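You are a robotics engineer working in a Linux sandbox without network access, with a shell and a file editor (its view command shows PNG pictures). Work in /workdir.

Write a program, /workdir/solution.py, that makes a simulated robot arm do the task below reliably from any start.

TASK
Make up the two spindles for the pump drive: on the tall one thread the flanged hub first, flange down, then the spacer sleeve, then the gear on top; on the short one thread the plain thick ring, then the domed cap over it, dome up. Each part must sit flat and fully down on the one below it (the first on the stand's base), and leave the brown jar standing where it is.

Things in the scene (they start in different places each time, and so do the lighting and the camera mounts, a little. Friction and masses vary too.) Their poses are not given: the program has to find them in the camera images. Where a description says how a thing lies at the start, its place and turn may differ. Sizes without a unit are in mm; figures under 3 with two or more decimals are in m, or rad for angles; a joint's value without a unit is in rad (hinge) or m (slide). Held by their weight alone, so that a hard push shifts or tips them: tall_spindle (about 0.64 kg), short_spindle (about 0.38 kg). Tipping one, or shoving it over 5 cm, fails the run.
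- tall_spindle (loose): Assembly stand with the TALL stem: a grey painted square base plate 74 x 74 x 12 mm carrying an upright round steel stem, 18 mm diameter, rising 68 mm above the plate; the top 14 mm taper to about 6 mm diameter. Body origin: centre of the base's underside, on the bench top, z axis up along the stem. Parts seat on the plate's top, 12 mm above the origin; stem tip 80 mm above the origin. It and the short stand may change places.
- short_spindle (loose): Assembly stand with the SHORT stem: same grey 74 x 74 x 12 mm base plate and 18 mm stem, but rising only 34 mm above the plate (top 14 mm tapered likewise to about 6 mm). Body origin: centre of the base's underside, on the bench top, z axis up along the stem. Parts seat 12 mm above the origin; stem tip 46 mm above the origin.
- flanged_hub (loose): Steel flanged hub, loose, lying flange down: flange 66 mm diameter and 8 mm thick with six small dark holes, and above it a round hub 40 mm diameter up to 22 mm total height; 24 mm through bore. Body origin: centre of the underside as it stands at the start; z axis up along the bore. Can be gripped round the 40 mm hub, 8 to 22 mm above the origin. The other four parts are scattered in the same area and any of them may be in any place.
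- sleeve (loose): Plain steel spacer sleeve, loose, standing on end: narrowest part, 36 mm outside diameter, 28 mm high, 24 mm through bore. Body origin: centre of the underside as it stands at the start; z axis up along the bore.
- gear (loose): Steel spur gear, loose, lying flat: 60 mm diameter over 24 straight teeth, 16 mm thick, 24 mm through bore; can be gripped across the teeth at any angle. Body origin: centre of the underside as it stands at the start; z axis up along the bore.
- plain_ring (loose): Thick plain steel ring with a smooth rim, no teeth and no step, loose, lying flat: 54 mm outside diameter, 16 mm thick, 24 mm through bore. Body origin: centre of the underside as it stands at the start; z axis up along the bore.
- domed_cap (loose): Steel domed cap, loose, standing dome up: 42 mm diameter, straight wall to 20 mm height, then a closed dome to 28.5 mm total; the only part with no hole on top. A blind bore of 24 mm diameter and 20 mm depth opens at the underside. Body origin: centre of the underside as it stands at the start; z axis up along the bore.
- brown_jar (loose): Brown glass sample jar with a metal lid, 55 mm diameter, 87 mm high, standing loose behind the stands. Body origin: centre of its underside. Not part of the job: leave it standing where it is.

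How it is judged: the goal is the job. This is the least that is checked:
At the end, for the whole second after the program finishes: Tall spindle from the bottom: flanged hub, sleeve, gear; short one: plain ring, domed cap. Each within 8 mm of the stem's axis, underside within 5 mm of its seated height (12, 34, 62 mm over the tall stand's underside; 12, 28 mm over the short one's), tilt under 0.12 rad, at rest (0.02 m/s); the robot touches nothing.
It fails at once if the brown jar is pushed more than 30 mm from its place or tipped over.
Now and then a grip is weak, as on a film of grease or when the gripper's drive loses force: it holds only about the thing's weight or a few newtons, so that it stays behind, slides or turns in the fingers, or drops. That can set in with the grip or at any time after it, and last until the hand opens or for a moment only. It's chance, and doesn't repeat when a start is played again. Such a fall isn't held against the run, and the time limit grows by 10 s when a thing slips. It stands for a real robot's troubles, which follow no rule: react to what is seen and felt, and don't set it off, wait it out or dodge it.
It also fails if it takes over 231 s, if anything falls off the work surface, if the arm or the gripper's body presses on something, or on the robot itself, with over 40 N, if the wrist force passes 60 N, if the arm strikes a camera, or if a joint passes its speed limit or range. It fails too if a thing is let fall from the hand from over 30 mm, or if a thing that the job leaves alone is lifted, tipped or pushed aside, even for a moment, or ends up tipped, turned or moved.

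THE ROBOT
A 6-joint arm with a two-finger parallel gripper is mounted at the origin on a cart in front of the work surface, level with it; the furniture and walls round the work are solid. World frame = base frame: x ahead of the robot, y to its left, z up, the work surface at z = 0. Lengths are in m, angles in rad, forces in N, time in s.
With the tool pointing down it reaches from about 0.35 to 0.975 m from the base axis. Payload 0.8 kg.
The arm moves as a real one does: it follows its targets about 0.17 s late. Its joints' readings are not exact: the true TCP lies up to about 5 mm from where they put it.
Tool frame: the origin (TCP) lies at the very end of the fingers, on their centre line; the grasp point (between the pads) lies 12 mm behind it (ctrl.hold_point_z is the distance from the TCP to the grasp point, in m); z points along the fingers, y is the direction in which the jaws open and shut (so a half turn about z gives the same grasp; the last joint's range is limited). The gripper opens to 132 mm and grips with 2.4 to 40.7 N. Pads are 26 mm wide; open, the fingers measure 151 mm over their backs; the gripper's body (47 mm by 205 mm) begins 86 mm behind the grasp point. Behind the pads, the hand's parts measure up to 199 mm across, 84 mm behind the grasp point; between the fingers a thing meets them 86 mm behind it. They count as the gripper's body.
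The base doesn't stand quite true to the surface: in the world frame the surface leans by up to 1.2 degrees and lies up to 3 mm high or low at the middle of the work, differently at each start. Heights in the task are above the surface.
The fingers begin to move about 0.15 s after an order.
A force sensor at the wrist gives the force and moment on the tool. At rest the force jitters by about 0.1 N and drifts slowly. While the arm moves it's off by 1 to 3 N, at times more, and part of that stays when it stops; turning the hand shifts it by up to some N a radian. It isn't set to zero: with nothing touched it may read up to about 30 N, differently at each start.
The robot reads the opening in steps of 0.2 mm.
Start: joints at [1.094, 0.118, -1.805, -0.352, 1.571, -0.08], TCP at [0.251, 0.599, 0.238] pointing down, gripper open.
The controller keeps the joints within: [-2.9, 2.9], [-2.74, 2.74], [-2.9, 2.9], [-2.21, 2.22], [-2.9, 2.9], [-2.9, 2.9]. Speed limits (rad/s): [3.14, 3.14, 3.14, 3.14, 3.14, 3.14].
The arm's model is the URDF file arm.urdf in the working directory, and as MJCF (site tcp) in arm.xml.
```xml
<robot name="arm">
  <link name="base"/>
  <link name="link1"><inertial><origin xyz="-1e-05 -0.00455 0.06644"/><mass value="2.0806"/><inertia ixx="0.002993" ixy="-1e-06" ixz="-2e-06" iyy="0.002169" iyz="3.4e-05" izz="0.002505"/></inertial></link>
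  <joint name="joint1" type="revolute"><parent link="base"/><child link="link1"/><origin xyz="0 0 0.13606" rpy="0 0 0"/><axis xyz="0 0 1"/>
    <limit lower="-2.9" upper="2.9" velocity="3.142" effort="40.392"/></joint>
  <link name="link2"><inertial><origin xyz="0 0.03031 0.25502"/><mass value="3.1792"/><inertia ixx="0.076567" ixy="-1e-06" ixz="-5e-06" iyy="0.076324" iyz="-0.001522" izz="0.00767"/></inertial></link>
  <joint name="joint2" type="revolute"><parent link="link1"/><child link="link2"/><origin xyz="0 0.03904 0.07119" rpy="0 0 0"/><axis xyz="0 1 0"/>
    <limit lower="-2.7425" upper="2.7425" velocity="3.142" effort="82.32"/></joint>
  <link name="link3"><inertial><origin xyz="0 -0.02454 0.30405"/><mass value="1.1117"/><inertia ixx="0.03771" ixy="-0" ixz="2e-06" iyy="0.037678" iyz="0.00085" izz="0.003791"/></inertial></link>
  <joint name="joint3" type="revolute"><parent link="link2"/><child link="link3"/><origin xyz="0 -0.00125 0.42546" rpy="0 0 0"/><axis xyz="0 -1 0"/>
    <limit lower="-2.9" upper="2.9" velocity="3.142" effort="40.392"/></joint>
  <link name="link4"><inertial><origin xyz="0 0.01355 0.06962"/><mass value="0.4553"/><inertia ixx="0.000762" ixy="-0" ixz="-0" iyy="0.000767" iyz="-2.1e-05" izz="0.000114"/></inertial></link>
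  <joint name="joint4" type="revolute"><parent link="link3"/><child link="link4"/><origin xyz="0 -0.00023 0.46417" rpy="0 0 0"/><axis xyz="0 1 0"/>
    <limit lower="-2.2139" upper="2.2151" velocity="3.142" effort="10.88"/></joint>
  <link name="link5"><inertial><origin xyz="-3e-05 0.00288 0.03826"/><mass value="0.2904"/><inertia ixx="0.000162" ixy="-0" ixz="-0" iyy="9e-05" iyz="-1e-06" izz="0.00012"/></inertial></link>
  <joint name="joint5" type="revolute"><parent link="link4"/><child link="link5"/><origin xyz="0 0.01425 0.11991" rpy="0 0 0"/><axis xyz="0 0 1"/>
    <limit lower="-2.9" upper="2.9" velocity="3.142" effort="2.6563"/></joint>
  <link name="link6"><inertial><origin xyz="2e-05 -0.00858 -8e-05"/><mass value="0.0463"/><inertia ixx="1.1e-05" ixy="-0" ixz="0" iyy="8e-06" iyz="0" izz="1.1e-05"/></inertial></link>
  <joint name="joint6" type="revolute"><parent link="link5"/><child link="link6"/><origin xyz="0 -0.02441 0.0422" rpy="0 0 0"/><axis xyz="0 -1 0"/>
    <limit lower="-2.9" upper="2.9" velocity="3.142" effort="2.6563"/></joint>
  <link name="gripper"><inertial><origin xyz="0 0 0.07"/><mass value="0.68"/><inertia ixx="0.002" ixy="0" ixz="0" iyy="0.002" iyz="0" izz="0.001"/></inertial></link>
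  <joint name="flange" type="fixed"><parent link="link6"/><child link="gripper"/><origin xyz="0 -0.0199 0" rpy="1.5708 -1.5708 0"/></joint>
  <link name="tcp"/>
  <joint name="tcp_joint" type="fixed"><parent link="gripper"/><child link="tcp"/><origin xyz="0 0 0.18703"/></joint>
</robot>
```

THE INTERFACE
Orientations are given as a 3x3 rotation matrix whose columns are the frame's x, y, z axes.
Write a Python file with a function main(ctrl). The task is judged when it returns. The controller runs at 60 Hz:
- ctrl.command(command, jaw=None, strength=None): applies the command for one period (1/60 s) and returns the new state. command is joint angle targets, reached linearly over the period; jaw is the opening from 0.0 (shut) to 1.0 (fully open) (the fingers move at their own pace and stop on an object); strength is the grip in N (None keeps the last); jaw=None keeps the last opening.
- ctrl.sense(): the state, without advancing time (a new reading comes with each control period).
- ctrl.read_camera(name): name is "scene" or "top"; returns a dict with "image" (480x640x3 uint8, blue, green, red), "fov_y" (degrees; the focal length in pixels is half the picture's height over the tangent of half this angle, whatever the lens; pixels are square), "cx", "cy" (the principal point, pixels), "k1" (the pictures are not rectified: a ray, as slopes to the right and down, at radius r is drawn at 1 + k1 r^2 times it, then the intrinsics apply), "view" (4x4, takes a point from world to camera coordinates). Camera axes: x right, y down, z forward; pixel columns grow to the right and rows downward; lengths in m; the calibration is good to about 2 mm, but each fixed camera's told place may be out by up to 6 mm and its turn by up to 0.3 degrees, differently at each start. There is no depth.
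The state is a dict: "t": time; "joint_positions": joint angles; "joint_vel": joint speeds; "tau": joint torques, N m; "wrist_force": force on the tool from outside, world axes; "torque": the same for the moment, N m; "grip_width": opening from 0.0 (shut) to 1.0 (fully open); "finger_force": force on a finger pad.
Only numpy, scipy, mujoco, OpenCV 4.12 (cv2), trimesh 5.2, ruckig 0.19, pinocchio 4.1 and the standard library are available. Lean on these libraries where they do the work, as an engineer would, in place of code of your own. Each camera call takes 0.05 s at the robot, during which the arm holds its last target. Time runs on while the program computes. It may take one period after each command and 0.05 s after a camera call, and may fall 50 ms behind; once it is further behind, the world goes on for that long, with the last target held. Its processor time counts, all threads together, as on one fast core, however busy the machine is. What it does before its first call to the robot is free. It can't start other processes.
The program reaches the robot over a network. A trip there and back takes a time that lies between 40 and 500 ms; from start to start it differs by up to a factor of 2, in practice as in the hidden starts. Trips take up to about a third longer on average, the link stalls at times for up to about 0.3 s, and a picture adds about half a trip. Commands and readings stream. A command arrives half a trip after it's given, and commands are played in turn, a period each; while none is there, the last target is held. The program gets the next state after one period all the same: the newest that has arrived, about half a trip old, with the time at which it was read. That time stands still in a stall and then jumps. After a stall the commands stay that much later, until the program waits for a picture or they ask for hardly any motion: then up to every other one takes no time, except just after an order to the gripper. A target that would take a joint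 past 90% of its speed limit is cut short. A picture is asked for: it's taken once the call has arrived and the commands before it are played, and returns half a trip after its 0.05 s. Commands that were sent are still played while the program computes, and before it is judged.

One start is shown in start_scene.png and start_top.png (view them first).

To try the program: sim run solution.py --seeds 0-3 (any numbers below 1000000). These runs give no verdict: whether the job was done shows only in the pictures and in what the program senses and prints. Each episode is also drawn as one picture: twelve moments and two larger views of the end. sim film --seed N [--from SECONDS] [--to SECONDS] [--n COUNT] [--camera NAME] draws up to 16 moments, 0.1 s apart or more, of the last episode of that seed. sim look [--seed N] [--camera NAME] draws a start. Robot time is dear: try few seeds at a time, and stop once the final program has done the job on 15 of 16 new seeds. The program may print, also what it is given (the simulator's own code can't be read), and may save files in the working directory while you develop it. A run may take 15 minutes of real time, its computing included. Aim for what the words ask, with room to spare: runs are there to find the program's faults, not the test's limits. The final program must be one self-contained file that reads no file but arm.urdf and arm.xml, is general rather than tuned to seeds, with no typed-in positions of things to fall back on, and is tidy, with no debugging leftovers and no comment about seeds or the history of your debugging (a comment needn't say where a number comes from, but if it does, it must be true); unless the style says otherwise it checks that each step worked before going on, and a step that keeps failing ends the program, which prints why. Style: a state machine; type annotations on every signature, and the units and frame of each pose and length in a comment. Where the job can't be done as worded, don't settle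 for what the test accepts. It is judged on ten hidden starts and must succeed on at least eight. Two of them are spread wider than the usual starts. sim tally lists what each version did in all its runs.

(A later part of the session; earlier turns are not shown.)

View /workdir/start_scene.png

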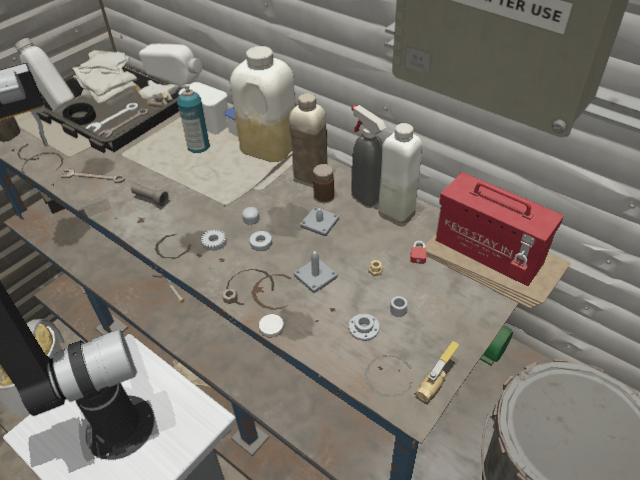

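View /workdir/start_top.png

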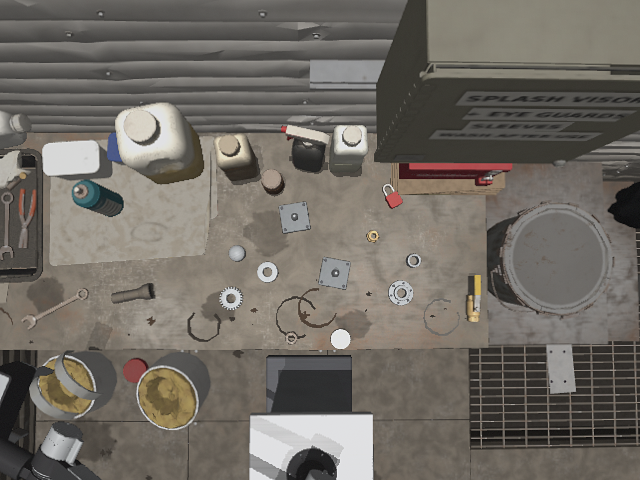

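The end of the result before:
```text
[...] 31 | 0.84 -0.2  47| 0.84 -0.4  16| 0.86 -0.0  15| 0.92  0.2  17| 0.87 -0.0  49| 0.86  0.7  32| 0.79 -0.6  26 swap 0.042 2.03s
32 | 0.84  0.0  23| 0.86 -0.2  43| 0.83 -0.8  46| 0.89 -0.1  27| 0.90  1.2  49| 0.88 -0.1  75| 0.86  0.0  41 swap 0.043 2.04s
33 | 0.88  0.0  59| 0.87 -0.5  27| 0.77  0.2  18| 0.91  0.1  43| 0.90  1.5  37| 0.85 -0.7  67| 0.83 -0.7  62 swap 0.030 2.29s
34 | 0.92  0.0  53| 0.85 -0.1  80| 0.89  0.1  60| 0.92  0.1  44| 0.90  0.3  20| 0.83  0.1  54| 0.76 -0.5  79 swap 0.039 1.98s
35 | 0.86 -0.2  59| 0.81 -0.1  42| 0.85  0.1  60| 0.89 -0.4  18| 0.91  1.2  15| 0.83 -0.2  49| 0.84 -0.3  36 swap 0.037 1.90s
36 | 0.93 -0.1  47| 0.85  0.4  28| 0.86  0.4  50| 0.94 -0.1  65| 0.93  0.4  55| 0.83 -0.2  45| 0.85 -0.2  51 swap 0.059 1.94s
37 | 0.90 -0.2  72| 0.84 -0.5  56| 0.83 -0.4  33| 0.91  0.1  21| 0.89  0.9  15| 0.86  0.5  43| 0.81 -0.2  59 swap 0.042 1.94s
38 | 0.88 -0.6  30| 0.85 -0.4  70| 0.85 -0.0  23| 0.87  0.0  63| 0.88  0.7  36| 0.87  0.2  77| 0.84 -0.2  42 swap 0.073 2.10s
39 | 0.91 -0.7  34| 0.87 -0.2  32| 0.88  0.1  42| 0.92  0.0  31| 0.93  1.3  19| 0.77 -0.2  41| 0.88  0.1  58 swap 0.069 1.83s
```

View /workdir/pics/z1.png

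View /workdir/pics/z2.png

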